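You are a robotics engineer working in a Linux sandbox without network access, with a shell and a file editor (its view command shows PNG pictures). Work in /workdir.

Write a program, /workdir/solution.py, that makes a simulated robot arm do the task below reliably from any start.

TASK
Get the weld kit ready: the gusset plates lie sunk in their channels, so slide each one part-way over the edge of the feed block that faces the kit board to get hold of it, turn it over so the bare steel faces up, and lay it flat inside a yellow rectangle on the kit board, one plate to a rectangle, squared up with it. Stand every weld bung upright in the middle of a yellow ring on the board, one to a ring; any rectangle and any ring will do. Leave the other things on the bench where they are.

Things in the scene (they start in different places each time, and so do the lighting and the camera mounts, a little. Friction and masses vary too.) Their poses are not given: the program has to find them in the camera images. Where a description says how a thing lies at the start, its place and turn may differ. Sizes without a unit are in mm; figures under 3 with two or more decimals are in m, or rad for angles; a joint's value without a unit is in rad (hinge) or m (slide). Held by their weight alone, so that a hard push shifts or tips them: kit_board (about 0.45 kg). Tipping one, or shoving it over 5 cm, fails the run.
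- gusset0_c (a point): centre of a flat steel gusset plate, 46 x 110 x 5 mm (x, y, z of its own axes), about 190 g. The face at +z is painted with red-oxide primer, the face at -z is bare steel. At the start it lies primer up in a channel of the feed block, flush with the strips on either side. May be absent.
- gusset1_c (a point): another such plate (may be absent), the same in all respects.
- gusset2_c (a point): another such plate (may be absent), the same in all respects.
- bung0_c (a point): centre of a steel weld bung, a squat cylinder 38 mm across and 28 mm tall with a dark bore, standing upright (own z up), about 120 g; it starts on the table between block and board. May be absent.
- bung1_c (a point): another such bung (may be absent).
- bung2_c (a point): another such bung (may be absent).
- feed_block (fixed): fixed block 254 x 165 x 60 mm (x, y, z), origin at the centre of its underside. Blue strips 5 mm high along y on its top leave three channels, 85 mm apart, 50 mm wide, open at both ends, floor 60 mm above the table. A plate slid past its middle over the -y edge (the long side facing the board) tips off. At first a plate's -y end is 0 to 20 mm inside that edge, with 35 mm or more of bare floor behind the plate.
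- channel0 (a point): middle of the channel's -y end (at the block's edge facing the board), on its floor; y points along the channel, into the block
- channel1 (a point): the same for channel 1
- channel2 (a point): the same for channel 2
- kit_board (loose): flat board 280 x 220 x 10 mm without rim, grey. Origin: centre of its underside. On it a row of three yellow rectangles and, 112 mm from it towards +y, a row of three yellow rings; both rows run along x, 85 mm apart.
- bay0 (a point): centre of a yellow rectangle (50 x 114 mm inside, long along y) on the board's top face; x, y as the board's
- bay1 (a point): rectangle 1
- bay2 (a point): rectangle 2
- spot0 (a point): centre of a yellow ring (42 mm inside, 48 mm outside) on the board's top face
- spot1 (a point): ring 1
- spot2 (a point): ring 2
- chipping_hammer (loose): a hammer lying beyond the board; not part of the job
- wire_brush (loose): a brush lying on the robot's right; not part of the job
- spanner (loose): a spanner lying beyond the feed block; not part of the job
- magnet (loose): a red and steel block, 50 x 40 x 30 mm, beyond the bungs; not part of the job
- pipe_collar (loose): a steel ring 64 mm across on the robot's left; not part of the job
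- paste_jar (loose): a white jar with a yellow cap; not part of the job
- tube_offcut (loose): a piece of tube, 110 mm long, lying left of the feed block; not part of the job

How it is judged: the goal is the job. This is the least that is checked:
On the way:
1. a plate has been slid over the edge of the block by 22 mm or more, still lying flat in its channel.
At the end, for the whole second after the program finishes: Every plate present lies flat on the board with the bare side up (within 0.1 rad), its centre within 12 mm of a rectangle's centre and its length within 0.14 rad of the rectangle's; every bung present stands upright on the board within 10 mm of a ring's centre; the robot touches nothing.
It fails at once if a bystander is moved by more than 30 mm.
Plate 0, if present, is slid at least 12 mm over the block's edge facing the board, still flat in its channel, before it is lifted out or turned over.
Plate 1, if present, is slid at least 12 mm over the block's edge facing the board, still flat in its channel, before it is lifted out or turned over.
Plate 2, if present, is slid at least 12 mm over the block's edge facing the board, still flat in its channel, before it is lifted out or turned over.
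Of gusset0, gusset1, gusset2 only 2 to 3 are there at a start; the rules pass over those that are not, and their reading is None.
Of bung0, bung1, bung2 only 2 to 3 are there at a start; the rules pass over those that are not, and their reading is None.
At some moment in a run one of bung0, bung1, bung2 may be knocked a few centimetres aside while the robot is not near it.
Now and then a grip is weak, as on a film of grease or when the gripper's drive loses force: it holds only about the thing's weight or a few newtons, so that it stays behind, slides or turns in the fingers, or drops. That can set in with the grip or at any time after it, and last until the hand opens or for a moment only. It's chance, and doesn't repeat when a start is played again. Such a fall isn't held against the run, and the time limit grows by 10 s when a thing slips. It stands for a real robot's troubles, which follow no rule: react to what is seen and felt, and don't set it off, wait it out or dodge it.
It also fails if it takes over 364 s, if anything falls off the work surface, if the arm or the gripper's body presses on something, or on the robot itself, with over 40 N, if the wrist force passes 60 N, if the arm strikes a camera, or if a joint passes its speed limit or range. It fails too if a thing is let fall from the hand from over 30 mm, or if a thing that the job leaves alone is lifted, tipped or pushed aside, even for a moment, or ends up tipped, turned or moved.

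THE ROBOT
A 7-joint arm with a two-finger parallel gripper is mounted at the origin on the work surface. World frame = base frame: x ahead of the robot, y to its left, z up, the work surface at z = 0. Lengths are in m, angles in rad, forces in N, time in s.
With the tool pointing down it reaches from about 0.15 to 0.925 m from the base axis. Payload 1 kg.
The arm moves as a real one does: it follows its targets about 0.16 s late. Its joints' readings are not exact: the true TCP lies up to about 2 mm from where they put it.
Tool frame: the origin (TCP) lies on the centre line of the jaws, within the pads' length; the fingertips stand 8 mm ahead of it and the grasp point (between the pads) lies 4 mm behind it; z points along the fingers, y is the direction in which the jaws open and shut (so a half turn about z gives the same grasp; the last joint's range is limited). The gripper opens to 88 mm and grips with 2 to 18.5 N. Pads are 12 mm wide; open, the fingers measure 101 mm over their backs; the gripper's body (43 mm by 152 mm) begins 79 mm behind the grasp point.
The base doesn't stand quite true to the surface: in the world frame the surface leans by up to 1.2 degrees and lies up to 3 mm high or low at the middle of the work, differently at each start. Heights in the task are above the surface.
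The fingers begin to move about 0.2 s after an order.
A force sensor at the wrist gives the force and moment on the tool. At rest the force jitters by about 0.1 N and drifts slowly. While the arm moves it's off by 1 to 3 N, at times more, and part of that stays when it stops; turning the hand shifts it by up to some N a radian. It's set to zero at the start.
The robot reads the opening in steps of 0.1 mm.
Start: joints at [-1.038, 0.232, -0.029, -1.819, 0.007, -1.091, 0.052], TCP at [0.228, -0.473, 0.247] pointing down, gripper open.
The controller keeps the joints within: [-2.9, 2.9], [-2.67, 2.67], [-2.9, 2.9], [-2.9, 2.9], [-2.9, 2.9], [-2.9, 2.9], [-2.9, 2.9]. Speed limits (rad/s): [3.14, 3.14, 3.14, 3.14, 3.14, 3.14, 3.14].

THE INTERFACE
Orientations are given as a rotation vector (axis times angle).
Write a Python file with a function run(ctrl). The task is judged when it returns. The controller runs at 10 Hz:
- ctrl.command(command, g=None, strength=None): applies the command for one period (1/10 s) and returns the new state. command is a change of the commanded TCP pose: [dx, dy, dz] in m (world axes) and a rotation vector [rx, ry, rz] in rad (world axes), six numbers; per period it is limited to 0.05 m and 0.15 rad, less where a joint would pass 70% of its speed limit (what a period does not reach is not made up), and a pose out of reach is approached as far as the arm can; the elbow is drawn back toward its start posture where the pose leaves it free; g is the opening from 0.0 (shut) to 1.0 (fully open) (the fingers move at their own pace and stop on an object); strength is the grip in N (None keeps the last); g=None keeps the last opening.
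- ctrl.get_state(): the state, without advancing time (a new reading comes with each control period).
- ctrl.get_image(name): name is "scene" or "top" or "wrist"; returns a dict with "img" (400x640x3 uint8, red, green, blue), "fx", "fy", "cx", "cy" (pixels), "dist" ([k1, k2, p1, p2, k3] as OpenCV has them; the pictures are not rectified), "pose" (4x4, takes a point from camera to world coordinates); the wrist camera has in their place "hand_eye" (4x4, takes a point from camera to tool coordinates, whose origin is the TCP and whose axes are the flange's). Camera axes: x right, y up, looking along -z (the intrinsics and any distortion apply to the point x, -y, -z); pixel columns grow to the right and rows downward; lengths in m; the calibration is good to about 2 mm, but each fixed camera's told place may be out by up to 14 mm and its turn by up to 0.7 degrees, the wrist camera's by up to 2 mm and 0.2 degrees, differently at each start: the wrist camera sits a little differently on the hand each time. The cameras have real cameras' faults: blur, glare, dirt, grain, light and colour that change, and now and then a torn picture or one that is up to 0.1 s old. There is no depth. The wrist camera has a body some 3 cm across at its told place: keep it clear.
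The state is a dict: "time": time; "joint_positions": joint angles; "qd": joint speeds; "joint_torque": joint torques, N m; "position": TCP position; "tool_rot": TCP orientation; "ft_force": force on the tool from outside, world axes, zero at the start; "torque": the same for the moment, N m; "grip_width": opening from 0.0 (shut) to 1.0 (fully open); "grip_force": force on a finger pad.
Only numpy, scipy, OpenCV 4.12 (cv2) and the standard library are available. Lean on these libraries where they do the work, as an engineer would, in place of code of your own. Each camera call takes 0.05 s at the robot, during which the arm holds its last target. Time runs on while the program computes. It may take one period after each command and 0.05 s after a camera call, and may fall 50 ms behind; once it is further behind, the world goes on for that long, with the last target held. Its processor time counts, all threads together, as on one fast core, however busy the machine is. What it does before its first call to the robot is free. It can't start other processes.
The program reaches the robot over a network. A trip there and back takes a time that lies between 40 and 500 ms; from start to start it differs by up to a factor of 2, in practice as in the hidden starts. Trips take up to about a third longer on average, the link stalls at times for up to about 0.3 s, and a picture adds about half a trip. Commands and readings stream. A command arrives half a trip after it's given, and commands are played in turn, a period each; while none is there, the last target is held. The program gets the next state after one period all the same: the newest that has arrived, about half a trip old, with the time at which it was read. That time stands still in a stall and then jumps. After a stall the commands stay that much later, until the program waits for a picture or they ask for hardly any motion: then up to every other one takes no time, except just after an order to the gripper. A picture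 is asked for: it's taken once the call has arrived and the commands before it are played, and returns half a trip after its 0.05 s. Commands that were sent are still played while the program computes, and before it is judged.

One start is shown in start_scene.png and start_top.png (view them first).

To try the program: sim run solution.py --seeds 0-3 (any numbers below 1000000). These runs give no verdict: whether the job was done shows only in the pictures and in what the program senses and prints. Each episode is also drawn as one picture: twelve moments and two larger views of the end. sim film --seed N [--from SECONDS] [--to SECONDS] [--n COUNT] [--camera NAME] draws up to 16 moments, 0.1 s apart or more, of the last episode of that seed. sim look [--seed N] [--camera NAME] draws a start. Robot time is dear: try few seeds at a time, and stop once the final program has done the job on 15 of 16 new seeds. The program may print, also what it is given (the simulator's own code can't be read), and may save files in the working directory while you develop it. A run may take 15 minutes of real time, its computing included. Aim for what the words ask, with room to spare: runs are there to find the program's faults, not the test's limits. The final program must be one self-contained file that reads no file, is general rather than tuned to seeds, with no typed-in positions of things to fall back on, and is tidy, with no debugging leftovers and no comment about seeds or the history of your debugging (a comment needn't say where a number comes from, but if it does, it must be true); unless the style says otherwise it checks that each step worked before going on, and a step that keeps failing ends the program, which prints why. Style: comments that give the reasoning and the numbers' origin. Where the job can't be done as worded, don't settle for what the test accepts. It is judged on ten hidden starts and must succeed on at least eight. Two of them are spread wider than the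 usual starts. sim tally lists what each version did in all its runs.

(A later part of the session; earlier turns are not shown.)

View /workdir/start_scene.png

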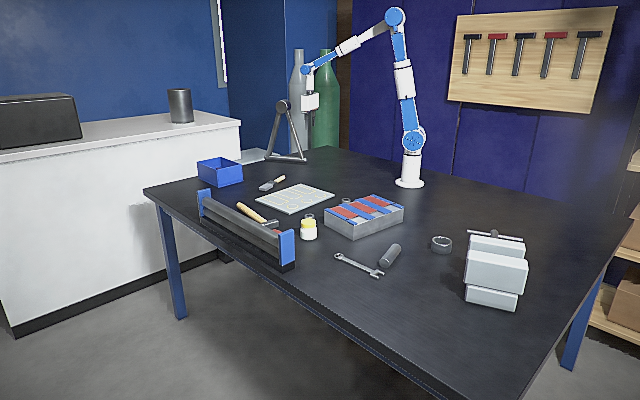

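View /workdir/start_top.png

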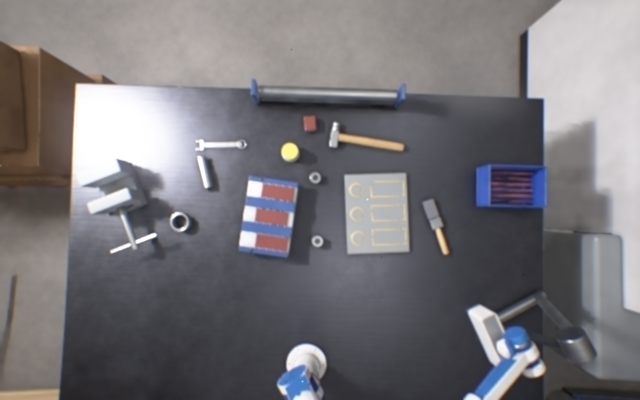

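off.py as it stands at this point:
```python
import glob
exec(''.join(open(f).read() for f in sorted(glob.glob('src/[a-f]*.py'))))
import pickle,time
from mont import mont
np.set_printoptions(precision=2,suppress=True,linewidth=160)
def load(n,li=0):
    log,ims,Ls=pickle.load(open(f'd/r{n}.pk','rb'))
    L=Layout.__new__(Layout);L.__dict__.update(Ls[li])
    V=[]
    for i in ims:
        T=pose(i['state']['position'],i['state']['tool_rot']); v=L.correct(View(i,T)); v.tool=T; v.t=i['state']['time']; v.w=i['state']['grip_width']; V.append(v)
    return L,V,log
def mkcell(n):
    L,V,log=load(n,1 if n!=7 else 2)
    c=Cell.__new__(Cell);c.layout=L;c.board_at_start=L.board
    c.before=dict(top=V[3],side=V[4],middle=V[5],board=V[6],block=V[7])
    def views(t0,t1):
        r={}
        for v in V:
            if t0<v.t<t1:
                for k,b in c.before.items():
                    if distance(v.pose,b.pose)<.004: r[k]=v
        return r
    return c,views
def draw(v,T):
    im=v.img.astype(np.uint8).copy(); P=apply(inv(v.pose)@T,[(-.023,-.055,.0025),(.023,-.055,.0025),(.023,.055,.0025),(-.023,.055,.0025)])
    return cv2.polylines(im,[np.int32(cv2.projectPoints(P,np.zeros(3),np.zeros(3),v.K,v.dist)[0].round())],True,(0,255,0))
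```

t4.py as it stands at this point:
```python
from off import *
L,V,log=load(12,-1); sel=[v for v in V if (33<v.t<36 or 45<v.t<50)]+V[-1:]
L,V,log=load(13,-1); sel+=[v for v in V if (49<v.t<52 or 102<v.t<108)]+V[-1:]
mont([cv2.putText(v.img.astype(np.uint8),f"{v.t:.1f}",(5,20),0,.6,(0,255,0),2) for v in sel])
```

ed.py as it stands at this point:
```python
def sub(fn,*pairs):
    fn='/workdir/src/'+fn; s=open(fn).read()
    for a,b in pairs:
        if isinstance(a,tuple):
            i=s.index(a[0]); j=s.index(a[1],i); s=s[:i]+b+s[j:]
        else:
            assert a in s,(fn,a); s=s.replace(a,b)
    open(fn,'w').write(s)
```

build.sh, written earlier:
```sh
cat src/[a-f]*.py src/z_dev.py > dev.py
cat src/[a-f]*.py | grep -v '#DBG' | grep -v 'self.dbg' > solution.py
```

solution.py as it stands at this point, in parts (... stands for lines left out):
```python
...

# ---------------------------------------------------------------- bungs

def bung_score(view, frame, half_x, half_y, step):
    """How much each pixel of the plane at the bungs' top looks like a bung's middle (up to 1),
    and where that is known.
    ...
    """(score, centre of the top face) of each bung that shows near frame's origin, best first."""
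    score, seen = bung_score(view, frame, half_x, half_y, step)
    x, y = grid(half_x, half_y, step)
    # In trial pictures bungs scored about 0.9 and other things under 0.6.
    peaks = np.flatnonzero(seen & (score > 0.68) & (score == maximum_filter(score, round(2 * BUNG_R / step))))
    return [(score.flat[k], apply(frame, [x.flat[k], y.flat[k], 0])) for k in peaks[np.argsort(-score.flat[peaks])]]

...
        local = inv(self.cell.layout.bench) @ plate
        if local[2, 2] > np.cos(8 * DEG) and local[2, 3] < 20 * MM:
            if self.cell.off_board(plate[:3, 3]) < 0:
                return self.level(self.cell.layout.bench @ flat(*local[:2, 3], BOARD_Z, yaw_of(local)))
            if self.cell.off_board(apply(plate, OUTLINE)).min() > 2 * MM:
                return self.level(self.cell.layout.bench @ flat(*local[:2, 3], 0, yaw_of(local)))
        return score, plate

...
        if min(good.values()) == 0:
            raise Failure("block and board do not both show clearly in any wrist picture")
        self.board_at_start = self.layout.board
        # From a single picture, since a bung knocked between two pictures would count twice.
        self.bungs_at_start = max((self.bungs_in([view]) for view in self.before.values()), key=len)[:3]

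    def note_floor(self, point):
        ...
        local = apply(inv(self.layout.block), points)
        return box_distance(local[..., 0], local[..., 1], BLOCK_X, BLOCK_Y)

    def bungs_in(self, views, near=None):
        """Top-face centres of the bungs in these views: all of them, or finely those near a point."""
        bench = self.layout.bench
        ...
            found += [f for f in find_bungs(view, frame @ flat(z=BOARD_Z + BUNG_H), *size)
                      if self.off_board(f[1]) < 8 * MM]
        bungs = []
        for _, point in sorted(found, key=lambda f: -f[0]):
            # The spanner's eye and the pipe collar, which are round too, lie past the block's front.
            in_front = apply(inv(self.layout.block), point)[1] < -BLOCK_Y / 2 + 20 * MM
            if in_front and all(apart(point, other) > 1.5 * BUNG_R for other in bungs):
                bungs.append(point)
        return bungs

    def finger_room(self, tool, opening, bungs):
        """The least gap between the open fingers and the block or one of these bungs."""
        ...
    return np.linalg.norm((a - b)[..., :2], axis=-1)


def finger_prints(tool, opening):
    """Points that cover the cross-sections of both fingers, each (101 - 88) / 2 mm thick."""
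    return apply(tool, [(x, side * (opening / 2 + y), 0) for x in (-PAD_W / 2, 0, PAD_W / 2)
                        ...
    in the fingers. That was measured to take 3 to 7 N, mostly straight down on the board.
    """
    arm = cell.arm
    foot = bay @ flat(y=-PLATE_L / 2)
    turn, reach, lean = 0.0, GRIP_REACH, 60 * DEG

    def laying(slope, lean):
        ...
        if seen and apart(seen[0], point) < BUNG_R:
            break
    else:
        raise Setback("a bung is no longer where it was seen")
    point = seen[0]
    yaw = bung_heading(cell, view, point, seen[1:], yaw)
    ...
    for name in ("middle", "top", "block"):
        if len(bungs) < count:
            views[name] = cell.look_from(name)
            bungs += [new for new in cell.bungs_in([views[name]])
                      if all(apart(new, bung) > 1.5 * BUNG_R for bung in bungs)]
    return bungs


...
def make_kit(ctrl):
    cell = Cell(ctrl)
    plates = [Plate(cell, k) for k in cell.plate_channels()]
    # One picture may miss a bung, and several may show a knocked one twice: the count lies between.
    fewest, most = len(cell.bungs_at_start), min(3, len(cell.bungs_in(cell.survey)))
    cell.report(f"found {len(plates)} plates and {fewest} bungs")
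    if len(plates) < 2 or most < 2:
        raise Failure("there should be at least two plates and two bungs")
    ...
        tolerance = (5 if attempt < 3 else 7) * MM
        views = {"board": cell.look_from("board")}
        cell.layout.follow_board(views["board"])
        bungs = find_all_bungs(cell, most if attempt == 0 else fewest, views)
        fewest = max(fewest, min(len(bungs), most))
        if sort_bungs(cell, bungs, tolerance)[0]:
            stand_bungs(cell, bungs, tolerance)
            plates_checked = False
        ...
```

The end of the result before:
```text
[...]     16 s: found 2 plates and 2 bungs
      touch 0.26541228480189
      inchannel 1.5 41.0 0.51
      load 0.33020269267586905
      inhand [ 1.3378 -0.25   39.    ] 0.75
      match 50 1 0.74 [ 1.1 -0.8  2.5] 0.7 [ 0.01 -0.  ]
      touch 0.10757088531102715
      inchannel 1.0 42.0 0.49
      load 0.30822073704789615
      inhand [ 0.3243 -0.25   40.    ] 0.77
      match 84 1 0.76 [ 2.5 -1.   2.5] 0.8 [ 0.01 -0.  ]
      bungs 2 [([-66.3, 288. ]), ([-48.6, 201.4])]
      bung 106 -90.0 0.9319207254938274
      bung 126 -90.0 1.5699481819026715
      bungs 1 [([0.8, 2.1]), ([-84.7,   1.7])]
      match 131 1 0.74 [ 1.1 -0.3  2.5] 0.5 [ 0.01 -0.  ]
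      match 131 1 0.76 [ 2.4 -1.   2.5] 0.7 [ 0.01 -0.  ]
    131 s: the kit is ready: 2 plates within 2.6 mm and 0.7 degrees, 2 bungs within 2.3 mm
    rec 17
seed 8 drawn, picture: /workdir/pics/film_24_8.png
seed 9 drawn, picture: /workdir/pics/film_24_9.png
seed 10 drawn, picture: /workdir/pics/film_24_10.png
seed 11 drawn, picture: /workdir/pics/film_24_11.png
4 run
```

```bash
cd /workdir; cat > t4.py <<'E'
from off import *
L,V,log=load(19,-1); sel=[V[3],V[5]]+[v for v in V if (122<v.t<129)]+[V[4]]
o=[v.img.astype(np.uint8) for v in sel]; o[0]=cv2.resize(o[0][100:300,180:500],None,fx=2,fy=2)
mont(o)
for n in (5,6,7,8,9,10,12,15,16,17,18,19):
    c,vs=mkcell(n); print(n)
    for k,v in c.before.items():
        print('  ',k,[(round(float(s),2),*(apply(inv(c.layout.bench),p)[:2]*1e3).round().astype(int).tolist()) for z in (.028,) for s,p in find_bungs(v,c.layout.bench@flat(z=z),.36,.42,.002)])
E
python3 t4.py
```

View /workdir/d/m.png

```text
5
   top [(0.93, -96, -12), (0.93, -18, -10), (0.92, 180, -52)]
   side [(0.96, -96, -12), (0.94, -18, -8)]
   middle [(0.97, -96, -12), (0.96, 182, -52), (0.96, -18, -10)]
   board []
   block [(0.95, -96, -12)]
6
   top [(0.92, -102, 118), (0.9, 102, -54), (0.9, 76, 90)]
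   side [(0.96, 102, -52), (0.79, 78, 92)]
   middle [(0.94, 76, 90), (0.94, 102, -54)]
   board []
   block [(0.93, 76, 88), (0.91, -102, 118), (0.91, 102, -54)]
7
   top [(0.93, -52, 80), (0.93, -32, -36), (0.79, 152, 28)]
   side [(0.8, 152, 28)]
   middle [(0.98, -52, 80), (0.97, -32, -36), (0.95, 152, 28)]
   board []
   block [(0.96, -52, 80), (0.95, -32, -36)]
8
   top [(0.95, 10, 96), (0.94, 120, 82), (0.94, 180, 6)]
   side [(0.96, 10, 98), (0.94, 120, 84), (0.93, 180, 6)]
   middle [(0.96, 180, 6), (0.96, 10, 96), (0.95, 118, 82)]
   board []
   block [(0.97, 10, 96), (0.95, 118, 82)]
9
   top [(0.94, 114, 70), (0.92, 166, 4)]
   side [(0.96, 166, 4)]
   middle [(0.95, 114, 68), (0.95, 166, 2)]
   board []
   block []
10
   top [(0.93, -22, -12), (0.92, 140, -10), (0.9, 106, 124)]
   side [(0.96, 140, -8)]
   middle [(0.97, -22, -12), (0.96, 106, 124), (0.95, 140, -10)]
   board []
   block [(0.96, 106, 124), (0.92, 140, -10), (0.9, -22, -12)]
12
   top [(0.93, -62, 110), (0.91, 54, -10), (0.91, -78, -84)]
   side [(0.95, 54, -8)]
   middle [(0.96, -62, 110), (0.95, 54, -10), (0.94, -78, -86)]
   board []
   block [(0.91, 54, -10)]
15
   top [(0.94, -26, 88), (0.93, -72, -22), (0.9, -2, 4)]
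   side [(0.93, -2, 6)]
   middle [(0.98, -26, 88), (0.98, -72, -22), (0.96, -4, 4)]
   board []
   block [(0.95, -2, 2)]
16
   top [(0.96, 24, 46), (0.96, 98, 56)]
   side [(0.98, 24, 48), (0.96, 98, 58)]
   middle [(0.98, 98, 56), (0.97, 24, 46)]
   board []
   block [(0.97, 98, 56), (0.97, 24, 46)]
17
   top [(0.93, -52, -2), (0.91, -12, 98)]
   side []
   middle [(0.98, -54, -2), (0.96, -12, 98)]
   board []
   block [(0.96, -12, 96), (0.93, -54, -4)]
18
   top [(0.94, -10, 36), (0.93, 156, 138)]
   side [(0.91, 158, 138)]
   middle [(0.98, -10, 36), (0.97, 156, 138)]
   board []
   block [(0.96, -10, 36), (0.79, 164, 208)]
19
   top [(0.93, -66, 10), (0.91, 118, 54), (0.7, 230, -136)]
   side [(0.93, 118, 56)]
   middle [(0.93, -66, 10), (0.92, 118, 54)]
   board []
   block [(0.92, 118, 54)]
```

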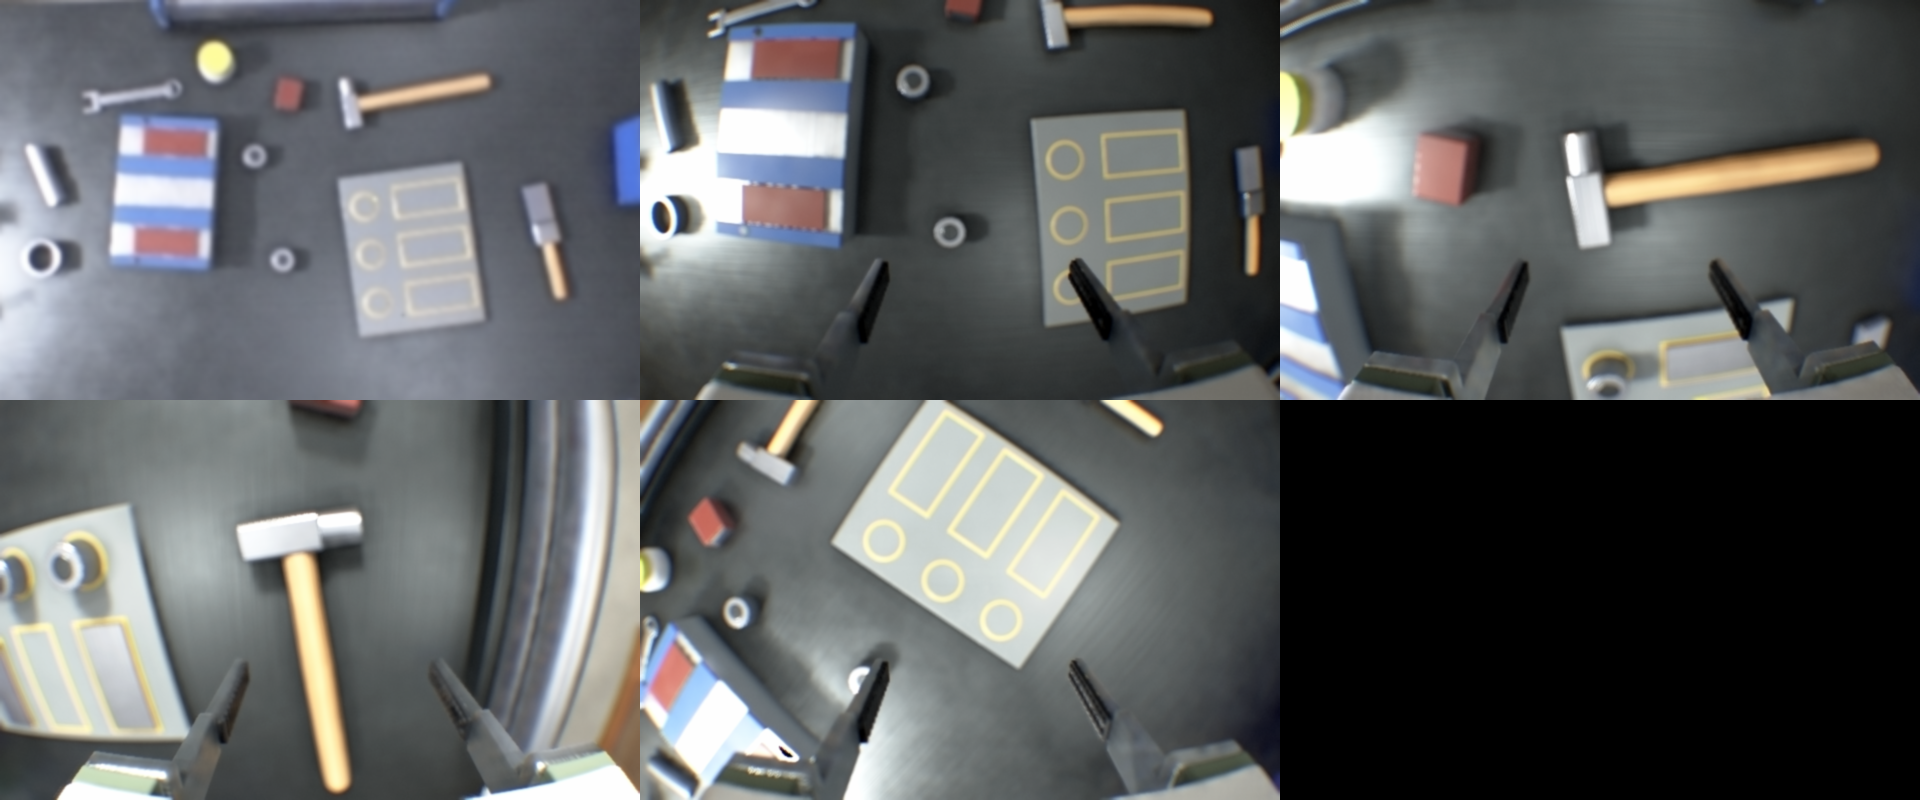

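```bash
cd /workdir; python3 - <<'E'
from ed import sub
sub('c1_bungs.py',('''    # In trial pictures bungs scored about 0.9 and other things under 0.6.
''',''),('score > 0.68','score > LIKELY_BUNG'),
('''def bung_score''','''# In trial pictures bungs scored over 0.9, less under glare or dirt, and the hammer's neck up to 0.7.
LIKELY_BUNG, SURE_BUNG = 0.68, 0.85


def bung_score'''))
sub('e_job.py',
('def bungs_in(self, views, near=None):','def bungs_in(self, views, near=None, sure_only=False):'),
(('        for _, point in sorted(found','        return bungs\n'),'''        for score, point in sorted(found, key=lambda f: -f[0]):
            if score < SURE_BUNG and (sure_only or any(apart(point, miss) < 10 * MM for miss in self.false_bungs)):
                continue
            # Behind the block's front face are the spanner's eye, the pipe collar and, as that face
            # is shiny, the bungs' mirror images.
            in_front = apply(inv(self.layout.block), point)[1] < -BLOCK_Y / 2 + 10 * MM
            if in_front and self.off_block(point) > 12 * MM and is_new(point, bungs):
                bungs.append(point)
'''),
('self.bungs_at_start = max((self.bungs_in([view]) for view in self.before.values()), key=len)[:3]','self.bungs_at_start = max((self.bungs_in([view], sure_only=True) for view in self.survey), key=len)[:3]'),
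('        # From a single picture','        self.false_bungs = []       # places where a close look showed no bung\n        # From a single picture'),
('def finger_prints','''def is_new(point, bungs):
    return all(apart(point, bung) > 1.5 * BUNG_R for bung in bungs)


def finger_prints'''))
sub('f_steps.py',
('''        raise Setback("a bung is no longer where it was seen")''','''        cell.false_bungs.append(point)
        raise Setback("a close look shows no bung where one was seen")'''),
('''cell.bungs_in([views[name]])
                      if all(apart(new, bung) > 1.5 * BUNG_R for bung in bungs)]''','cell.bungs_in([views[name]]) if is_new(new, bungs)]'),
('''        bungs = find_all_bungs(cell, most if attempt == 0 else fewest, views)
        fewest = max(fewest, min(len(bungs), most))
''','''        bungs = find_all_bungs(cell, most, views)
        most = max(fewest, min(len(bungs), 3))
'''),
('and several may show a knocked one twice: the count lies between.','and all together may show a knocked one twice or a false one.'),
('''    foot = bay @ flat(y=-PLATE_L / 2)
''','''    # Aimed at the true place, plates were measured to land some 1.5 mm to +x and 1 mm to -y of it.
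    foot = bay @ flat(-1.5 * MM, 1 * MM - PLATE_L / 2)
'''),('{fewest} bungs")','at least {fewest} bungs")'))
sub('c2_plates.py',('return self.level(self.cell.layout.bench @ flat(*local[:2, 3], BOARD_Z, yaw_of(local)))\n            if','plate = self.level(self.cell.layout.bench @ flat(*local[:2, 3], BOARD_Z, yaw_of(local)))[1]\n            elif'),
('return self.level(self.cell.layout.bench @ flat(*local[:2, 3], 0, yaw_of(local)))','plate = self.level(self.cell.layout.bench @ flat(*local[:2, 3], 0, yaw_of(local)))[1]'))
sub('a_head.py',('''rings."""''','''rings.

1. The top camera finds block and board roughly; wrist pictures from four sides refine that and
   correct both cameras' poses.
2. Each plate is pushed out over the block's edge with the shut fingertips and gripped there by
   its side edges, so that no finger ends up underneath it. The hand swings it most of the way
   over, and the board, on which its far end then rests, turns it the rest of the way.
3. The bungs are set on the rings by touch.

Every step is checked by jaw width, wrist force or a picture. After a slip, a drop or a knock the
thing is looked for, and the work goes on from wherever it lies.
"""'''))
E
sh build.sh; awk 'length>120{print FILENAME": "FNR": "length}' solution.py; wc -l solution.py; sed -n 320,570p solution.py
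```

```bash
cd /workdir; sed -n 570,1090p solution.py
```

```text
solution.py: 1166: 121
1310 solution.py
LIKELY_BUNG, SURE_BUNG = 0.68, 0.85


def bung_score(view, frame, half_x, half_y, step):
    """How much each pixel of the plane at the bungs' top looks like a bung's middle (up to 1),
    and where that is known.

    Only the edges' directions count, so exposure does not matter: round the bore (20 mm across
    in the pictures) the picture must brighten outwards. Round the rim it may go either way, as
    the bench is darker than the steel and the board can be paler; squaring drops the sign.
    """
    img, seen = view.plane(frame, half_x, half_y, step)
    grey = cv2.GaussianBlur(img @ BRIGHT, (0, 0), 1.2 * MM / step)
    down, right = np.gradient(grey, step / MM)
    slope = right + 1j * down
    slope /= np.hypot(abs(slope), 1.0)      # grain is under one grey level per mm
    x, y = grid(24 * MM, 24 * MM, step)
    r, outwards = np.hypot(x, y), np.exp(1j * np.arctan2(y, x))

    def agreement(radius, power):
        weight = np.exp(-0.5 * ((r - radius) / (1.2 * MM)) ** 2)
        kernel, field = outwards ** power * weight / weight.sum(), slope ** power
        return sum(cv2.filter2D(np.float32(part(field)), -1, np.float32(part(kernel))) for part in (np.real, np.imag))

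    bore = np.minimum(agreement(10 * MM, 1), agreement(10 * MM, 2))
    return (bore + agreement(BUNG_R, 2)) / 2, cv2.erode(np.uint8(seen), np.uint8(r < BUNG_R)) > 0


def find_bungs(view, frame, half_x, half_y, step):
    """(score, centre of the top face) of each bung that shows near frame's origin, best first."""
    score, seen = bung_score(view, frame, half_x, half_y, step)
    x, y = grid(half_x, half_y, step)
    peaks = np.flatnonzero(seen & (score > LIKELY_BUNG) & (score == maximum_filter(score, round(2 * BUNG_R / step))))
    return [(score.flat[k], apply(frame, [x.flat[k], y.flat[k], 0])) for k in peaks[np.argsort(-score.flat[peaks])]]


# ---------------------------------------------------------------- plates

# The turn-over grip: the jaws hold the plate's side edges near its overhanging end.
OVERHANG = 42 * MM      # room for the fingers in front of the block, and 13 mm short of tipping off
GRIP_LEAN = -65 * DEG   # the hand lies low towards the board, its body still 50 mm above the bungs
GRIP_INSET = 16 * MM    # from the plate's near end to the pivot, where plate and finger cross
GRIP_REACH = PLATE_L - GRIP_INSET
GRIP_DEPTH = 2 * MM     # the TCP lies this far past the pivot, which is thus 10 mm inside the fingertips
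PIVOT = inv(hand(lean=GRIP_LEAN) @ flat(z=GRIP_DEPTH))    # in the tool frame, with the plate's axes

# The outline of a plate's upper face in six stretches (two to a long side) of five points each.
_ALONG = np.linspace(-1, 1, 5)
OUTLINE = np.array([[(sx * PLATE_W / 2, sy * PLATE_L / 4 + 22 * MM * t, PLATE_T / 2) for t in _ALONG]
                    for sx in (-1, 1) for sy in (-1, 1)] +
                   [[(17 * MM * t, sy * PLATE_L / 2, PLATE_T / 2) for t in _ALONG] for sy in (-1, 1)])
FACE = np.array([(x * 16 * MM, y * 44 * MM, PLATE_T / 2) for x in (-1, 0, 1) for y in _ALONG])
PRIMER = 0.15   # least redness of a primer face: it measured 0.3 or more without glare, bare steel 0


def poses(positions, rotations):
    frames = np.tile(np.eye(4), (len(positions), 1, 1))
    frames[:, :3, :3], frames[:, :3, 3] = rotations.as_matrix(), positions
    return frames


def spread(frames, points):
    """The points as carried by each of the frames."""
    world = points.reshape(-1, 3) @ frames[:, :3, :3].transpose(0, 2, 1) + frames[:, None, :3, 3]
    return world.reshape(len(frames), *points.shape)


def astride(view, frames, pixels):
    """For each plate pose, pairs of points that lie this many pixels to either side of its outline."""
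    points = spread(frames, OUTLINE)
    along = points[:, :, -1:] - points[:, :, :1]
    sight = points - view.pose[:3, 3]
    across = np.cross(along, sight)
    across *= (pixels / view.K[0, 0] * np.linalg.norm(sight, axis=-1) / np.linalg.norm(across, axis=-1))[..., None]
    return np.stack([points - across, points + across], axis=1)


def colour_steps(view, pairs):
    """Mean colour step across each stretch of the outline; nil where the camera does not see it."""
    colours, seen = view.sample(pairs)
    return np.mean((colours[:, 0] - colours[:, 1]) * seen.all(axis=1)[..., None], axis=2)


def redness(view, frames):
    """Excess of red on the face, which three quarters of it reach, for each plate pose."""
    colours, seen = view.sample(spread(frames, FACE))
    return np.percentile(seen * (colours @ RED) / (colours @ BRIGHT + 20), 25, axis=1)


def best_primer_face(view, frames, penalty=0.0):
    """Which pose best fits a plate showing its primer close up, and how well (0..1)."""
    steps = np.linalg.norm(colour_steps(view, astride(view, frames, 2.0)), axis=-1)
    # The ends fix the length and the angle, so the two of them count as much as the four others.
    edges = np.average(steps / (steps + 25), axis=1, weights=[1, 1, 1, 1, 2, 2])
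    score = edges * np.clip(0.6 + 4 * redness(view, frames), 0.3, 1) - penalty
    return score.argmax(), score.max()


def plate_in_hand(view, tool):
    """(how far the plate has turned about the pivot towards the camera, how far its far end is
    from the pivot), or None if its primer face does not show clearly between the fingers."""
    # Turn, and x and y of the centre from the pivot. The search reaches furthest the way that
    # gravity turns the plate and the way that the board pushes it back.
    best = np.array([20 * DEG, 0, GRIP_REACH - PLATE_L / 2 - 6 * MM])
    for spans, counts in (((56 * DEG, MM, 24 * MM), (75, 2, 17)), ((4 * DEG, 1.5 * MM, 3 * MM), (17, 5, 7))):
        axes = [b + np.linspace(-s, s, n) for b, s, n in zip(best, spans, counts)]
        trials = np.stack(np.meshgrid(*axes), axis=-1).reshape(-1, 3)
        turns = Rot.from_rotvec(trials * [1, 0, 0])
        centres = turns.apply(np.c_[trials[:, 1:], np.zeros(len(trials))])
        # A small slide and a small turn look much alike; of the two, prefer that nothing has moved.
        moved = abs(trials[:, 0]) / (8 * DEG) + abs(trials[:, 2] - PLATE_L / 2 + GRIP_INSET) / (4 * MM)
        k, score = best_primer_face(view, tool @ PIVOT @ poses(centres, turns), 0.02 * np.minimum(moved, 2))
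        best = trials[k]
    # In trial pictures true fits scored 0.5 to 0.85.
    return (best[0], best[2] + PLATE_L / 2) if score > 0.45 else None


def plate_in_channel(view, mouth, least_score):
    """(x, overhang) of the plate in the channel that opens at `mouth`, or None."""
    x, overhang = (a.ravel() for a in np.meshgrid(np.arange(-4, 4.1, 0.5) * MM, np.arange(-30, 56) * MM))
    centres = np.c_[x, PLATE_L / 2 - overhang, np.full(len(x), PLATE_T / 2)]
    k, score = best_primer_face(view, mouth @ poses(centres, Rot.identity()))
    return (x[k], overhang[k]) if score > least_score else None


def exposed_like(now, before):
    """The earlier view from the same place, its colours' histograms matched to the new one's."""
    levels = np.linspace(0, 100, 51)
    new, old = (np.percentile(view.img[::4, ::4], levels, axis=(0, 1)).T for view in (now, before))
    matched = copy(before)
    matched.img = np.float32(np.dstack([np.interp(before.img[..., c], old[c], new[c]) for c in range(3)]))
    return matched


def best_of(fits):
    return max(fits, key=lambda fit: fit[0])


def best_views(values):
    """A view may miss the plate or be blinded, so go by the best one, or by the best two of many."""
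    return np.sort(values, axis=0)[-2 if len(values) > 3 else -1:].mean(axis=0)


def search_plate(merit, near, shift, turn, tilt=0.0, lift=0.0):
    """(merit, pose) of the best plate about the level frame `near`, its lowest edge up to `lift` above it."""
    def frames(p):
        turns = Rot.from_euler("ZXY", p[2:5].T)
        rise = abs(turns.as_matrix()[:, 2]) @ [PLATE_W / 2, PLATE_L / 2, PLATE_T / 2]
        return near @ poses(np.c_[p[0], p[1], p[5] + rise], turns)

    bounds = [(-shift, shift), (-shift, shift), (-turn, turn), (-tilt, tilt), (-0.7 * tilt, 0.7 * tilt), (0, lift)]
    best = differential_evolution(lambda p: -merit(frames(p)), bounds, popsize=20 if tilt else 8,
                                  maxiter=35 if tilt else 20, tol=0, recombination=0.9, polish=False,
                                  vectorized=True, updating="deferred")
    return -best.fun, frames(best.x[:, None])[0]


class PlateFinder:
    """Finds a plate that lies anywhere, either face up, from pairs of pictures (now, at the start).

    Bare steel is nearly the board's grey and the yellow rectangles have a plate's shape, so only
    edges count that were not there at the start and do not belong to one of the other plates.
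    """

    def __init__(self, cell, views, others):
        self.cell, self.others = cell, others
        self.pairs = [(now, exposed_like(now, cell.before[name])) for name, now in views.items()]
        self.board_back = cell.board_at_start @ inv(cell.layout.board)

    def unclaimed(self, points):
        free = np.ones(points.shape[:-1], bool)
        for other in self.others:
            local = apply(inv(other), points)
            free &= box_distance(local[..., 0], local[..., 1], PLATE_W, PLATE_L) > 6 * MM
        return free

    def strengths(self, frames, pixels):
        """How clearly (0..1) the outline shows as a new edge, by view, plate pose and stretch."""
        outlines = spread(frames, OUTLINE)
        on_board = (self.cell.off_board(outlines) < 5 * MM)[:, None, :, :, None]
        strengths = []
        for now, before in self.pairs:
            pairs = astride(now, frames, pixels if now.on_wrist else max(1.0, pixels / 3))
            step = colour_steps(now, pairs)
            earlier = np.where(on_board, apply(self.board_back, pairs), pairs)    # the marks move with the board
            old_step = colour_steps(before, earlier)
            size, old_size, change = np.linalg.norm([step, old_step, step - old_step], axis=-1)
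            new = np.clip(change - 0.25 * old_size, 0, size)     # the light alone changes an edge somewhat
            strengths.append(new / (new + 15))      # levels off, so that no single edge dominates
        return np.array(strengths) * self.unclaimed(outlines).mean(axis=2)

    def confidence(self, plate):
        """The strength of the weaker pair of sides, so that a fit that is off along or across fails.
        The face must also differ from what lies 9 pixels out, past a yellow line; an empty
        rectangle's does not."""
        edges, wide = (best_views(self.strengths(plate[None], pixels))[0] for pixels in (1.5, 9.0))
        return min(edges[:4].mean(), edges[4:].mean(), 1.5 * np.median(wide))

    def shows_primer(self, plate):
        return best_views([redness(now, plate[None]) for now, _ in self.pairs])[0] > PRIMER

    def plausibility(self, frames):
        """A weight for each pose of a stray plate. Chance fits are mostly tilted, mottled and not
        red; no plate reaches into the block, and a grey one on top of it is the emptied channel."""
        outlines = spread(frames, OUTLINE)
        buried = ((self.cell.off_block(outlines) < -4 * MM)
                  & (apply(inv(self.cell.layout.block), outlines)[..., 2] < FLOOR_Z - 4 * MM)).mean(axis=(1, 2))
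        red = np.clip(best_views([redness(now, frames) for now, _ in self.pairs]) / PRIMER, 0, 1)
        mottle = np.median([now.sample(spread(frames, FACE))[0].std(axis=1).max(axis=1)
                            for now, _ in self.pairs], axis=0)
        grey = np.where(self.cell.off_block(frames[:, :3, 3]) < 10 * MM, 0.3, 1.0) / (1 + (mottle / 60) ** 2)
        tilt = np.arccos(np.minimum(frames[:, 2, 2], 1))
        return (1.3 * red + grey * (1 - red)) * (1 - buried) ** 2 * (1 - 0.5 * np.maximum(tilt - 6 * DEG, 0))

    def sharp_fit(self, frames):
        """A plate is too narrow to show a slight roll, so in doubt it has none."""
        return self.strengths(frames, 1.5).mean(axis=(0, 2)) * (1 - 0.3 * abs(frames[:, 2, 0]))

    def blunt_fit(self, frames):
        """Edges 10 pixels wide are easier for a search to hit."""
        return best_views(self.strengths(frames, 5.0).mean(axis=2))

    def level(self, near):
        """(confidence, pose) of the best plate that lies flat on the plane of `near`, close to its origin."""
        rough = search_plate(self.blunt_fit, near, 20 * MM, 15 * DEG)[1] @ flat(z=-PLATE_T / 2)
        plate = best_of([search_plate(self.sharp_fit, start, 6 * MM, 4 * DEG) for start in (near, rough)])[1]
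        return self.confidence(plate), plate

    def changed_spots(self):
        """Level frames where the picture has changed most: three on the bench, and one on the board,
        where a plate shows too faintly to compete with those."""
        bench, size = self.cell.layout.bench, (0.30, 0.48, 4 * MM)
        changes = []
        for now, before in self.pairs:
            (img, seen), (old, _) = (view.plane(bench @ flat(z=15 * MM), *size) for view in (now, before))
            change = img - old
            change = np.linalg.norm(cv2.blur(change, (3, 3)) - cv2.blur(change, (45, 45)), axis=-1)
            changes.append(change / (change + 25) * seen)
        x, y = grid(*size)
        points = apply(bench, np.dstack([x, y, 0 * x]))
        on_block = apply(inv(self.cell.layout.block), points)
        counts = self.unclaimed(points) & (box_distance(on_block[..., 0], on_block[..., 1] - 25 * MM,
                                                        BLOCK_X, BLOCK_Y + 50 * MM) > 0)
        change = cv2.GaussianBlur(np.sort(changes, axis=0)[-2] * counts, (0, 0), 5)
        peaks = np.flatnonzero(change == maximum_filter(change, 15))
        spots = [bench @ flat(x.flat[k], y.flat[k]) for k in peaks[np.argsort(-change.flat[peaks])]]
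        return ([spot for spot in spots if self.cell.off_board(spot[:3, 3]) > -15 * MM][:3]
                + [spot for spot in spots if self.cell.off_board(spot[:3, 3]) <= -15 * MM][:1])

    def anywhere(self, mouth):
        """(confidence, pose) of the best plate on the bench, on the board, or on the block by this channel."""
```

```text
        """(confidence, pose) of the best plate on the bench, on the board, or on the block by this channel."""
        starts = [(spot, BOARD_Z + PLATE_T) for spot in self.changed_spots()] + [(mouth @ flat(y=30 * MM), PLATE_T)]
        rough = [(*search_plate(lambda frames: self.blunt_fit(frames) * self.plausibility(frames),
                                near, 35 * MM, 100 * DEG, 60 * DEG, lift), near, lift) for near, lift in starts]
        fits = []
        # The plausibility would bias the tilt, so the edges alone settle the best two candidates' poses.
        for _, plate, near, lift in sorted(rough, key=lambda fit: fit[0])[-2:]:
            local = inv(near) @ plate
            about = near @ flat(*local[:2, 3], 0, yaw_of(local))
            plate = best_of([search_plate(self.sharp_fit, about, 10 * MM, 10 * DEG,
                                          np.arccos(local[2, 2]) + 25 * DEG, lift) for _ in range(2)])[1]
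            fits.append((self.confidence(plate) * self.plausibility(plate[None])[0], plate))
        score, plate = best_of(fits)
        # The fitted tilt was seen to be up to 4 degrees out, enough for a finger to miss a 5 mm
        # edge. So a plate that has nothing to lean on is taken to lie flat.
        local = inv(self.cell.layout.bench) @ plate
        if local[2, 2] > np.cos(8 * DEG) and local[2, 3] < 20 * MM:
            if self.cell.off_board(plate[:3, 3]) < 0:
                plate = self.level(self.cell.layout.bench @ flat(*local[:2, 3], BOARD_Z, yaw_of(local)))[1]
            elif self.cell.off_board(apply(plate, OUTLINE)).min() > 2 * MM:
                plate = self.level(self.cell.layout.bench @ flat(*local[:2, 3], 0, yaw_of(local)))[1]
        return score, plate


# ---------------------------------------------------------------- the arm

class Arm:
    """Smooth moves to tool poses in the world, guarded by the wrist force."""
    FORCE_LIMIT = 30.0      # over what a touch takes, under the 40 and 60 N that fail the run

    def __init__(self, ctrl):
        self.ctrl = ctrl
        self.state = ctrl.get_state()
        self.target = self.tool
        self.trail = deque(maxlen=12)       # the last 1.2 s of targets: the way back out of a collision
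        self.guarded = True

    @property
    def tool(self):
        return pose(self.state["position"], self.state["tool_rot"])

    @property
    def time(self):
        return self.state["time"]

    @property
    def opening(self):
        return self.state["grip_width"] * JAW_SPAN

    def step(self, target=None, g=None, strength=None):
        target = self.target if target is None else target
        change = np.r_[target[:3, 3] - self.target[:3, 3], rotvec_of(target @ inv(self.target))]
        self.state = self.ctrl.command(change, g, strength)
        self.target = target
        self.trail.append(target)
        if self.guarded and np.linalg.norm(self.state["ft_force"]) > self.FORCE_LIMIT:
            self.guarded = False
            self.move(flat(z=3 * MM) @ self.trail[0])
            self.wait(0.8)
            self.guarded = True
            raise Setback("the hand ran into something")

    def wait(self, seconds):
        """Hold still until the readings, which lag and can stall, have moved on by this long."""
        until = self.time + seconds - PERIOD / 2
        while self.time < until:
            self.step()

    def settle(self):
        """Wait until the commands under way are played and the tool stands at its target."""
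        for _ in range(3):
            until = self.time + 1.8     # the arm's lag, a trip and a stall, with room to spare
            while self.time < until:
                before, read_at = self.tool, self.time
                self.step()
                if self.time > read_at and distance(before, self.tool) < 0.3 * MM \
                        and distance(self.target, self.tool) < 2 * MM:
                    return
            # The controller drops motion that would overspeed a joint, so make up what is missing.
            goal, self.target = self.target, self.tool
            self.move(goal, 0.05, 0.5)
        raise Setback("the arm does not reach its target")

    def follow(self, path, seconds, check=lambda: None):
        """Play path(0..1), easing in and out, with a call to check after every period."""
        n = max(3, int(np.ceil(seconds / PERIOD)))
        for u in np.arange(1, n + 1) / n:
            self.step(path(u * u * (3 - 2 * u)))
            check()

    def move(self, goal, speed=0.3, turn_speed=0.95):
        """Straight line to goal. The speeds are peaks, 1.5 times the mean with this easing."""
        start = self.target
        shift, turn = goal[:3, 3] - start[:3, 3], rotvec_of(inv(start) @ goal)
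        seconds = 1.5 * max(np.linalg.norm(shift) / speed, np.linalg.norm(turn) / turn_speed)
        self.follow(lambda u: pose(u * shift) @ start @ pose(rotvec=u * turn), seconds)

    def feel(self, name):
        """A reading of the wrist sensor at rest, averaged to quieten its jitter."""
        readings = []
        for _ in range(3):
            self.step()
            readings.append(self.state[name])
        return np.mean(readings, axis=0)

    def touch_down(self, expected, beyond):
        """Creep down until the hand, or what it holds, meets something, which should be `expected`
        below and at most `beyond` further; returns the tool pose there, or None.

        The arm was measured to be about 8 N/mm stiff. However slow the link, the target never
        leads the last reading by more than 2.5 mm (20 N), or 4 mm while contact is unlikely.
        """
        self.settle()
        free = self.feel("ft_force")[2]
        surface = self.target[2, 3] - expected
        while self.tool[2, 3] > surface - beyond:
            height = self.tool[2, 3]
            lead = (4 if height > surface + 5 * MM else 2.5) * MM
            self.step(flat(z=-np.clip(self.target[2, 3] - height + lead, 0.02 * MM, lead / 5)) @ self.target)
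            if self.state["ft_force"][2] - free > 2.0:
                contact = self.tool
                # Come just clear again: a fingertip that presses on something wedges when the jaws move.
                self.step(flat(z=contact[2, 3] + 0.5 * MM - self.target[2, 3]) @ self.target)
                for _ in range(4):
                    self.wait(0.7)
                    if self.state["ft_force"][2] - free < 3.0:      # a plate's weight, and a little
                        break
                    self.step(flat(z=0.5 * MM) @ self.target)
                return contact
        return None

    def jaws(self, opening, strength=FULL_GRIP):
        self.step(g=opening / JAW_SPAN, strength=strength)

    def grip(self):
        """Shut the jaws; the width at which they stop."""
        self.jaws(0)
        self.wait(0.8)
        for _ in range(10):
            before = self.opening
            self.wait(0.2)
            if abs(self.opening - before) < 0.3 * MM and (self.state["grip_force"] > 1 or self.opening < 2 * MM):
                break
        return self.opening

    def open(self, opening):
        self.jaws(opening)
        until = self.time + 2.5
        while abs(self.opening - opening) > 1.5 * MM and self.time < until:
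            self.step()

    def look(self, camera):
        shot = self.ctrl.get_image(camera)
        self.state = self.ctrl.get_state()
        return View(shot, self.tool)


# ---------------------------------------------------------------- the work cell

class Cell:
    """The arm together with what it knows of the bench: getting about and looking."""
    CLEAR_Z = 0.115         # TCP height for travel: fingertips 40 mm above the block

    def __init__(self, ctrl):
        self.arm = Arm(ctrl)
        self.home = self.arm.tool
        self.camera_in_tool = np.asarray(ctrl.get_image("wrist")["hand_eye"])[:3, 3]
        top = self.steady_top()
        self.layout = Layout(top)
        block, board, middle = self.layout.block[:2, 3], self.layout.board[:2, 3], self.layout.middle
        # Four viewpoints. Their different headings tell the wrist camera's mounting error from the
        # things' places, and a glare spot never covers the same thing in all of them.
        self.stations = {"side": self.viewpoint(board + (0, 0.03), 0.42, -140 * DEG),
                         "middle": self.viewpoint(middle + (0.03, 0), 0.44, -90 * DEG),
                         "board": self.viewpoint(board + (0, -0.01), 0.32, 0),
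                         "block": self.viewpoint(block + (0, -0.045), 0.40, 0)}
        self.before = {"top": top, **{name: self.look_from(name) for name in self.stations}}
        self.survey = list(self.before.values())
        for offset in ((0.12, -0.1), (-0.12, -0.1), (0, 0.14), None):
            good = self.layout.fit(self.survey)
            if min(good.values()) >= 2 or offset is None:
                break
            self.travel(self.viewpoint((block if good["block"] < 2 else board) + offset, 0.38, 0))
            self.survey.append(self.look())
        if min(good.values()) == 0:
            raise Failure("block and board do not both show clearly in any wrist picture")
        self.board_at_start = self.layout.board
        self.false_bungs = []       # places where a close look showed no bung
        # From a single picture, since a bung knocked between two pictures would count twice.
        self.bungs_at_start = max((self.bungs_in([view], sure_only=True) for view in self.survey), key=len)[:3]

    def note_floor(self, point):
        """The pictures can hardly tell how far along the hand the camera sits, which leaves all
        heights about 2 mm in doubt. The first touch of a channel's floor settles that."""
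        if len(self.layout.floor_points) == 0:
            self.layout.floor_points = point[None]
            self.layout.fit(self.survey)
            self.board_at_start = self.layout.board

    def steady_top(self):
        """The median of three top pictures, which has less grain and no tear."""
        views = [self.arm.look("top") for _ in range(3)]
        views[0].img = np.median([view.img for view in views], axis=0)
        return views[0]

    def viewpoint(self, xy, height, yaw):
        """The tool pose that puts the wrist camera above xy, looking almost straight down."""
        tool = hand(lean=-10 * DEG, yaw=yaw)
        return pose(np.r_[xy, height] - apply(tool, self.camera_in_tool)) @ tool

    def look(self):
        self.arm.settle()
        return self.layout.correct(self.arm.look("wrist"))

    def look_from(self, station):
        if station == "top":
            self.travel(hand(*self.home[:3, 3], yaw=-60 * DEG))     # out of the top camera's way
            self.arm.settle()
            return self.layout.correct(self.steady_top())
        self.travel(self.stations[station], opening=JAW_SPAN)
        return self.look()

    def travel(self, goal, opening=None):
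        """Rise clear of everything, then go to a goal that is itself high enough."""
        rise = self.CLEAR_Z - self.arm.target[2, 3]
        if rise > 2 * MM:
            self.arm.move(flat(z=rise) @ self.arm.target, 0.2)
        if opening is not None:
            self.arm.jaws(opening)
        self.arm.move(goal)

    def mouth(self, k):
        return self.layout.block @ flat(COLUMNS[k], -BLOCK_Y / 2, FLOOR_Z)

    def bay(self, k):
        return self.layout.board @ flat(COLUMNS[k], BAY_Y, BOARD_Z)

    def ring(self, k):
        return self.layout.board @ flat(COLUMNS[k], RING_Y, BOARD_Z)

    def holds(self, width):
        return abs(self.arm.opening - width) < 2.5 * MM

    def check_holds(self, width, trouble):
        if not self.holds(width):
            raise Setback(trouble)

    def report(self, message):
        print(f"{self.arm.time:.0f} s: {message}")

    def recover(self, setback):
        """Report a setback and free the hand; what it still holds is set down, not dropped."""
        arm = self.arm
        self.report(setback)
        if self.holds(PLATE_W) or self.holds(2 * BUNG_R):
            arm.touch_down(arm.target[2, 3] - 20 * MM, 25 * MM)
        if arm.opening > 2 * MM:
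            arm.open(min(arm.opening + 12 * MM, JAW_SPAN))

    def plate_channels(self):
        """The channels that hold a plate. Glare only ever lowers the redness, so the best view counts."""
        plates = np.array([self.mouth(k) @ flat(0, 65 * MM, PLATE_T / 2) for k in range(3)])
        return [k for k, red in enumerate(np.max([redness(v, plates) for v in self.survey], axis=0)) if red > PRIMER]

    def off_board(self, points):
        local = apply(inv(self.layout.board), points)
        return box_distance(local[..., 0], local[..., 1], BOARD_X, BOARD_Y)

    def off_block(self, points):
        local = apply(inv(self.layout.block), points)
        return box_distance(local[..., 0], local[..., 1], BLOCK_X, BLOCK_Y)

    def bungs_in(self, views, near=None, sure_only=False):
        """Top-face centres of the bungs in these views: all of them, or finely those near a point."""
        bench = self.layout.bench
        frame, size = bench, (0.36, 0.42, 2 * MM)
        if near is not None:
            frame, size = bench @ flat(*apply(inv(bench), near)[:2]), (0.13, 0.10, MM)
        found = []
        for view in views:
            # A bung within 8 mm of the board's edge may stand on either level; the better score decides.
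            found += [f for f in find_bungs(view, frame @ flat(z=BUNG_H), *size) if self.off_board(f[1]) > -8 * MM]
            found += [f for f in find_bungs(view, frame @ flat(z=BOARD_Z + BUNG_H), *size)
                      if self.off_board(f[1]) < 8 * MM]
        bungs = []
        for score, point in sorted(found, key=lambda f: -f[0]):
            if score < SURE_BUNG and (sure_only or any(apart(point, miss) < 10 * MM for miss in self.false_bungs)):
                continue
            # Behind the block's front face are the spanner's eye, the pipe collar and, as that face
            # is shiny, the bungs' mirror images.
            in_front = apply(inv(self.layout.block), point)[1] < -BLOCK_Y / 2 + 10 * MM
            if in_front and self.off_block(point) > 12 * MM and is_new(point, bungs):
                bungs.append(point)
        return bungs

    def finger_room(self, tool, opening, bungs):
        """The least gap between the open fingers and the block or one of these bungs."""
        corners = finger_prints(tool, opening)
        return min([self.off_block(corners).min()] + [apart(corners, bung).min() - BUNG_R for bung in bungs])


def apart(a, b):
    """Distance as seen from above."""
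    return np.linalg.norm((a - b)[..., :2], axis=-1)


def is_new(point, bungs):
    return all(apart(point, bung) > 1.5 * BUNG_R for bung in bungs)


def finger_prints(tool, opening):
    """Points that cover the cross-sections of both fingers, each (101 - 88) / 2 mm thick."""
    return apply(tool, [(x, side * (opening / 2 + y), 0) for x in (-PAD_W / 2, 0, PAD_W / 2)
                        for y in (0, 3.25 * MM, 6.5 * MM) for side in (-1, 1)])


# ---------------------------------------------------------------- handling the plates

PLATE_OPENING = PLATE_W + 16 * MM   # 8 mm to spare on either side, yet clear of a neighbouring plate


def slide_out(cell, channel):
    """Push the plate along its channel with the shut fingertips; returns the channel's mouth,
    its height corrected by touch, since the fingers have only the plate's 5 mm to push on."""
    arm, mouth = cell.arm, cell.mouth(channel)
    behind = BLOCK_Y - 17 * MM      # the middle of the 35 mm of floor that is always bare
    cell.travel(mouth @ hand(0, behind, 45 * MM), opening=0)
    arm.settle()
    arm.move(mouth @ hand(0, behind, TIP + 7 * MM), 0.1)
    contact = arm.touch_down(7 * MM, 7 * MM)
    if contact is None:
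        raise Setback("no channel floor where it was seen")
    cell.note_floor(apply(contact, [0, 0, TIP]))
    mouth = cell.mouth(channel)
    mouth = mouth @ flat(z=(inv(mouth) @ contact)[2, 3] - TIP)
    end = PLATE_L - OVERHANG + PAD_W / 2
    arm.move(mouth @ hand(0, end, TIP + MM), 0.06)
    arm.move(mouth @ hand(0, end + 4 * MM, TIP + 2 * MM))      # back off, so as not to flick the plate up
    arm.move(mouth @ hand(0, end + 4 * MM, 45 * MM), 0.15)
    return mouth


def take_overhang(cell, mouth):
    """Grip the overhanging end by its side edges and lift the plate clear of the strips."""
    arm = cell.arm

    def grasp(x, overhang):
        return mouth @ flat(x, GRIP_INSET - overhang, PLATE_T / 2) @ inv(PIVOT)

    arm.jaws(JAW_SPAN)
    short = grasp(0, OVERHANG) @ flat(z=-40 * MM)
    arm.move(flat(z=25 * MM) @ short)
    arm.move(short, 0.15)
    for _ in range(2):      # a picture may be torn
        seen = plate_in_channel(cell.look(), mouth, 0.15)    # from here glare can hide all but the overhang
        if seen is not None and seen[1] > OVERHANG - 8 * MM:
            break
    else:
        raise Setback("the plate does not stand out over the edge as it should")
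    arm.jaws(PLATE_OPENING)
    down = grasp(*seen)
    arm.move(down, 0.1)
    arm.settle()
    unloaded = arm.feel("torque")
    arm.grip()
    cell.check_holds(PLATE_W, "the jaws missed the plate")
    # A short lift first: a plate that sags or stays behind is then still in its channel. Held
    # level it was measured to load the wrist with 0.3 to 0.4 N m; a sagging one gives about half.
    arm.move(flat(z=12 * MM) @ down, 0.06)
    arm.settle()
    load = (unloaded - arm.feel("torque")) @ mouth[:3, 0]
    firm = load > 0.25
    if not firm:    # a light plate, or a sagging one: the camera decides, unless glare blinds it
        held = plate_in_hand(cell.look(), arm.tool)
        firm = load > 0.19 if held is None else abs(held[0]) < 5 * DEG and abs(held[1] - GRIP_REACH) < 5 * MM
    cell.check_holds(PLATE_W, "the plate stayed behind")
    if not firm or arm.state["grip_force"] < 0.75 * FULL_GRIP:
        arm.move(down, 0.03)
        arm.open(PLATE_OPENING)
        raise Setback("the grip gave way as the plate was lifted")


def lay_over(cell, mouth, bay):
    """Swing the plate over, set its far end on the board and lower the held end about it.

    The hand swings through 125 degrees, which leaves the plate 55 degrees short of flat. It cannot
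    go on, for the camera is then underneath it, so the board turns the plate the rest of the way
    in the fingers. That was measured to take 3 to 7 N, mostly straight down on the board.
    """
    arm = cell.arm
    # Aimed at the true place, plates were measured to land some 1.5 mm to +x and 1 mm to -y of it.
    foot = bay @ flat(-1.5 * MM, 1 * MM - PLATE_L / 2)
    turn, reach, lean = 0.0, GRIP_REACH, 60 * DEG

    def laying(slope, lean):
        """The tool pose at which the plate rises from its foot at this slope."""
        return foot @ hand(*apply(pose(rotvec=(slope, 0, 0)), [0, reach, PLATE_T / 2]), lean) @ flat(z=GRIP_DEPTH)

    def check_laying():
        cell.check_holds(PLATE_W, "the plate fell while it was being laid")
        if not last_try and arm.state["ft_force"][2] > 14:      # twice what the turn takes
            raise Setback("the plate has swung upright and jams against the board")

    # Both ends of the swing are high enough for a plate that hangs straight down to clear the bungs.
    arm.move(mouth @ hand(0, -60 * MM, 80 * MM, GRIP_LEAN + 15 * DEG))
    cell.check_holds(PLATE_W, "the plate fell by the block")
    above = flat(z=48 * MM) @ laying(np.pi + GRIP_LEAN - lean, lean)
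    for last_try in (False, True):
        arm.move(above)
        view = cell.look()
        cell.check_holds(PLATE_W, "the plate fell on the way")
        held = plate_in_hand(view, arm.tool) or plate_in_hand(cell.look(), arm.tool)
        if held is None:
            # It has turned away until it is edge-on to the camera. With this lean the arc below
            # meets it somewhere, however far it has gone.
            turn, lean = 0.0, 40 * DEG
        else:
            turn, reach = held
            lean = np.clip(60 * DEG + turn, 36 * DEG, 70 * DEG)     # at 70 the camera is 10 mm above a bung
        slope = np.pi + GRIP_LEAN - lean + turn
        # At the end the camera is higher than the block and the fingertips are 3 mm above the board.
        last_lean, last_slope = 36 * DEG, np.arcsin(12 * MM / reach)
        try:
            if slope > 65 * DEG:    # too steep to give way if it is longer than thought: feel for the board
                arm.move(flat(z=12 * MM) @ laying(slope, lean), 0.08)
                if arm.touch_down(12 * MM, 6 * MM) is not None:
                    reach += (arm.target[2, 3] - laying(slope, lean)[2, 3] - MM) / np.sin(slope)
            else:
                arm.move(flat(z=4 * MM) @ laying(slope, lean), 0.08)
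            arm.move(laying(slope, lean), 0.02)
            arm.follow(lambda u: laying(slope + u * (last_slope - slope), lean + u * (last_lean - lean)),
                       3.5, check_laying)
            arm.settle()
            break
        except Setback as setback:
            if last_try or not cell.holds(PLATE_W):
                raise
            cell.report(setback)
    cell.check_holds(PLATE_W, "the plate fell while it was being laid")
    arm.open(PLATE_OPENING)


def carry_flat(cell, plate, goal, bungs):
    """Pick a stray plate up from above by its side edges and set it down, same face up, on goal."""
    arm = cell.arm
    if not -150 * DEG < yaw_of(plate) < 30 * DEG:       # the half turn that suits the last joint
        plate = plate @ flat(yaw=np.pi)
    # Square to the plate, but no more than 25 degrees from upright.
    pitch = np.arcsin(plate[2, 1])
    lean = pitch - np.clip(pitch, -25 * DEG, 25 * DEG)
    grips = [hand(0, y * MM, 0, lean) @ flat(z=PLATE_T / 2 - TIP) for y in (0, 10, -10, 20, -20, 30, -30)]
    grip = max(grips, key=lambda g: min(cell.finger_room(plate @ g, PLATE_OPENING, bungs), 4 * MM))
    down = plate @ grip
    cell.travel(flat(z=0.1) @ down, opening=PLATE_OPENING)
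    # Slowly from above a bung's height, in case something unseen lies beside the plate.
    arm.move(flat(z=34 * MM) @ down, 0.15)
    arm.touch_down(34 * MM, 4 * MM)
    if arm.target[2, 3] > down[2, 3] + 10 * MM:
        raise Setback("something beside the plate is in the fingers' way")
    arm.grip()
    cell.check_holds(PLATE_W, "the jaws missed the stray plate")
    place = goal @ flat(z=PLATE_T / 2) @ grip
    if distance(place, down) < 30 * MM:
        arm.move(flat(z=10 * MM) @ arm.target, 0.05)
    else:
        height = max(place[2, 3], down[2, 3]) + 55 * MM
        arm.move(flat(z=height - arm.target[2, 3]) @ arm.target, 0.1)
        arm.move(flat(z=height - place[2, 3]) @ place, 0.2)
        arm.settle()
    cell.check_holds(PLATE_W, "the stray plate slipped out of the fingers")
    arm.move(flat(z=14 * MM) @ place, 0.06)
    arm.touch_down(9 * MM, 10 * MM)
    cell.check_holds(PLATE_W, "the stray plate slipped out of the fingers")
    arm.open(PLATE_OPENING)


class Plate:
    """One plate's way from its channel to the rectangle with the same number."""
    # PlateFinder scores. In trial pictures plates scored 0.5 to 0.9, empty rectangles under 0.2.
    FOUND, CERTAIN = 0.35, 0.62

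    def __init__(self, cell, number):
        self.cell, self.number = cell, number
        self.pose = cell.mouth(number) @ flat(0, 65 * MM, PLATE_T / 2)
        self.primer_up = True
        self.felt_home = False      # the fingers felt it until they opened over its rectangle
        self.confidence = 0.0
        self.corrections = 0
        self.bungs_near = []

    def offset_from(self, frame):
        """(x, y, z, turn) in a frame; a half turn makes no difference to a plate."""
        local = inv(frame) @ self.pose
        return *local[:3, 3], (yaw_of(local) + np.pi / 2) % np.pi - np.pi / 2

    def in_channel(self):
        x, y, z, turn = self.offset_from(self.cell.mouth(self.number))
        return self.primer_up and abs(x) < 6 * MM and y > 0 and abs(z) < 10 * MM and abs(turn) < 4 * DEG

    def in_place(self):
        """The rectangle leaves 2 mm all round and the cameras are good to about 2 mm. Up to 7 mm
        is let pass where the measurement is the likelier fault: if the plate shows only faintly
        (such fits were seen to be 5 mm out), or if it has been set right twice already."""
        x, y, z, turn = self.offset_from(self.cell.bay(self.number))
        slack = 1.75 if self.corrections >= 2 or (self.felt_home and self.confidence < self.CERTAIN) else 1.0
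        return (not self.primer_up and np.hypot(x, y) < 4 * MM * slack and abs(turn) < 2.5 * DEG * slack
                and abs(z) < 10 * MM)

    def locate(self, others, expected, views):
        """Find the plate, which is expected on the "board" or on the "block". Only as many pictures
        are added to `views` as it takes; if the plate is where expected, the first mostly does."""
        cell = self.cell
        mouth = cell.mouth(self.number)
        others = [other.pose for other in others if other is not self]
        for name in (expected, "middle", "block" if expected == "board" else "board", "side", "top"):
            if name not in views:
                views[name] = cell.look_from(name)
            if name == "board":
                cell.layout.follow_board(views[name])
            finder = PlateFinder(cell, views, others)
            if name == "block":
```

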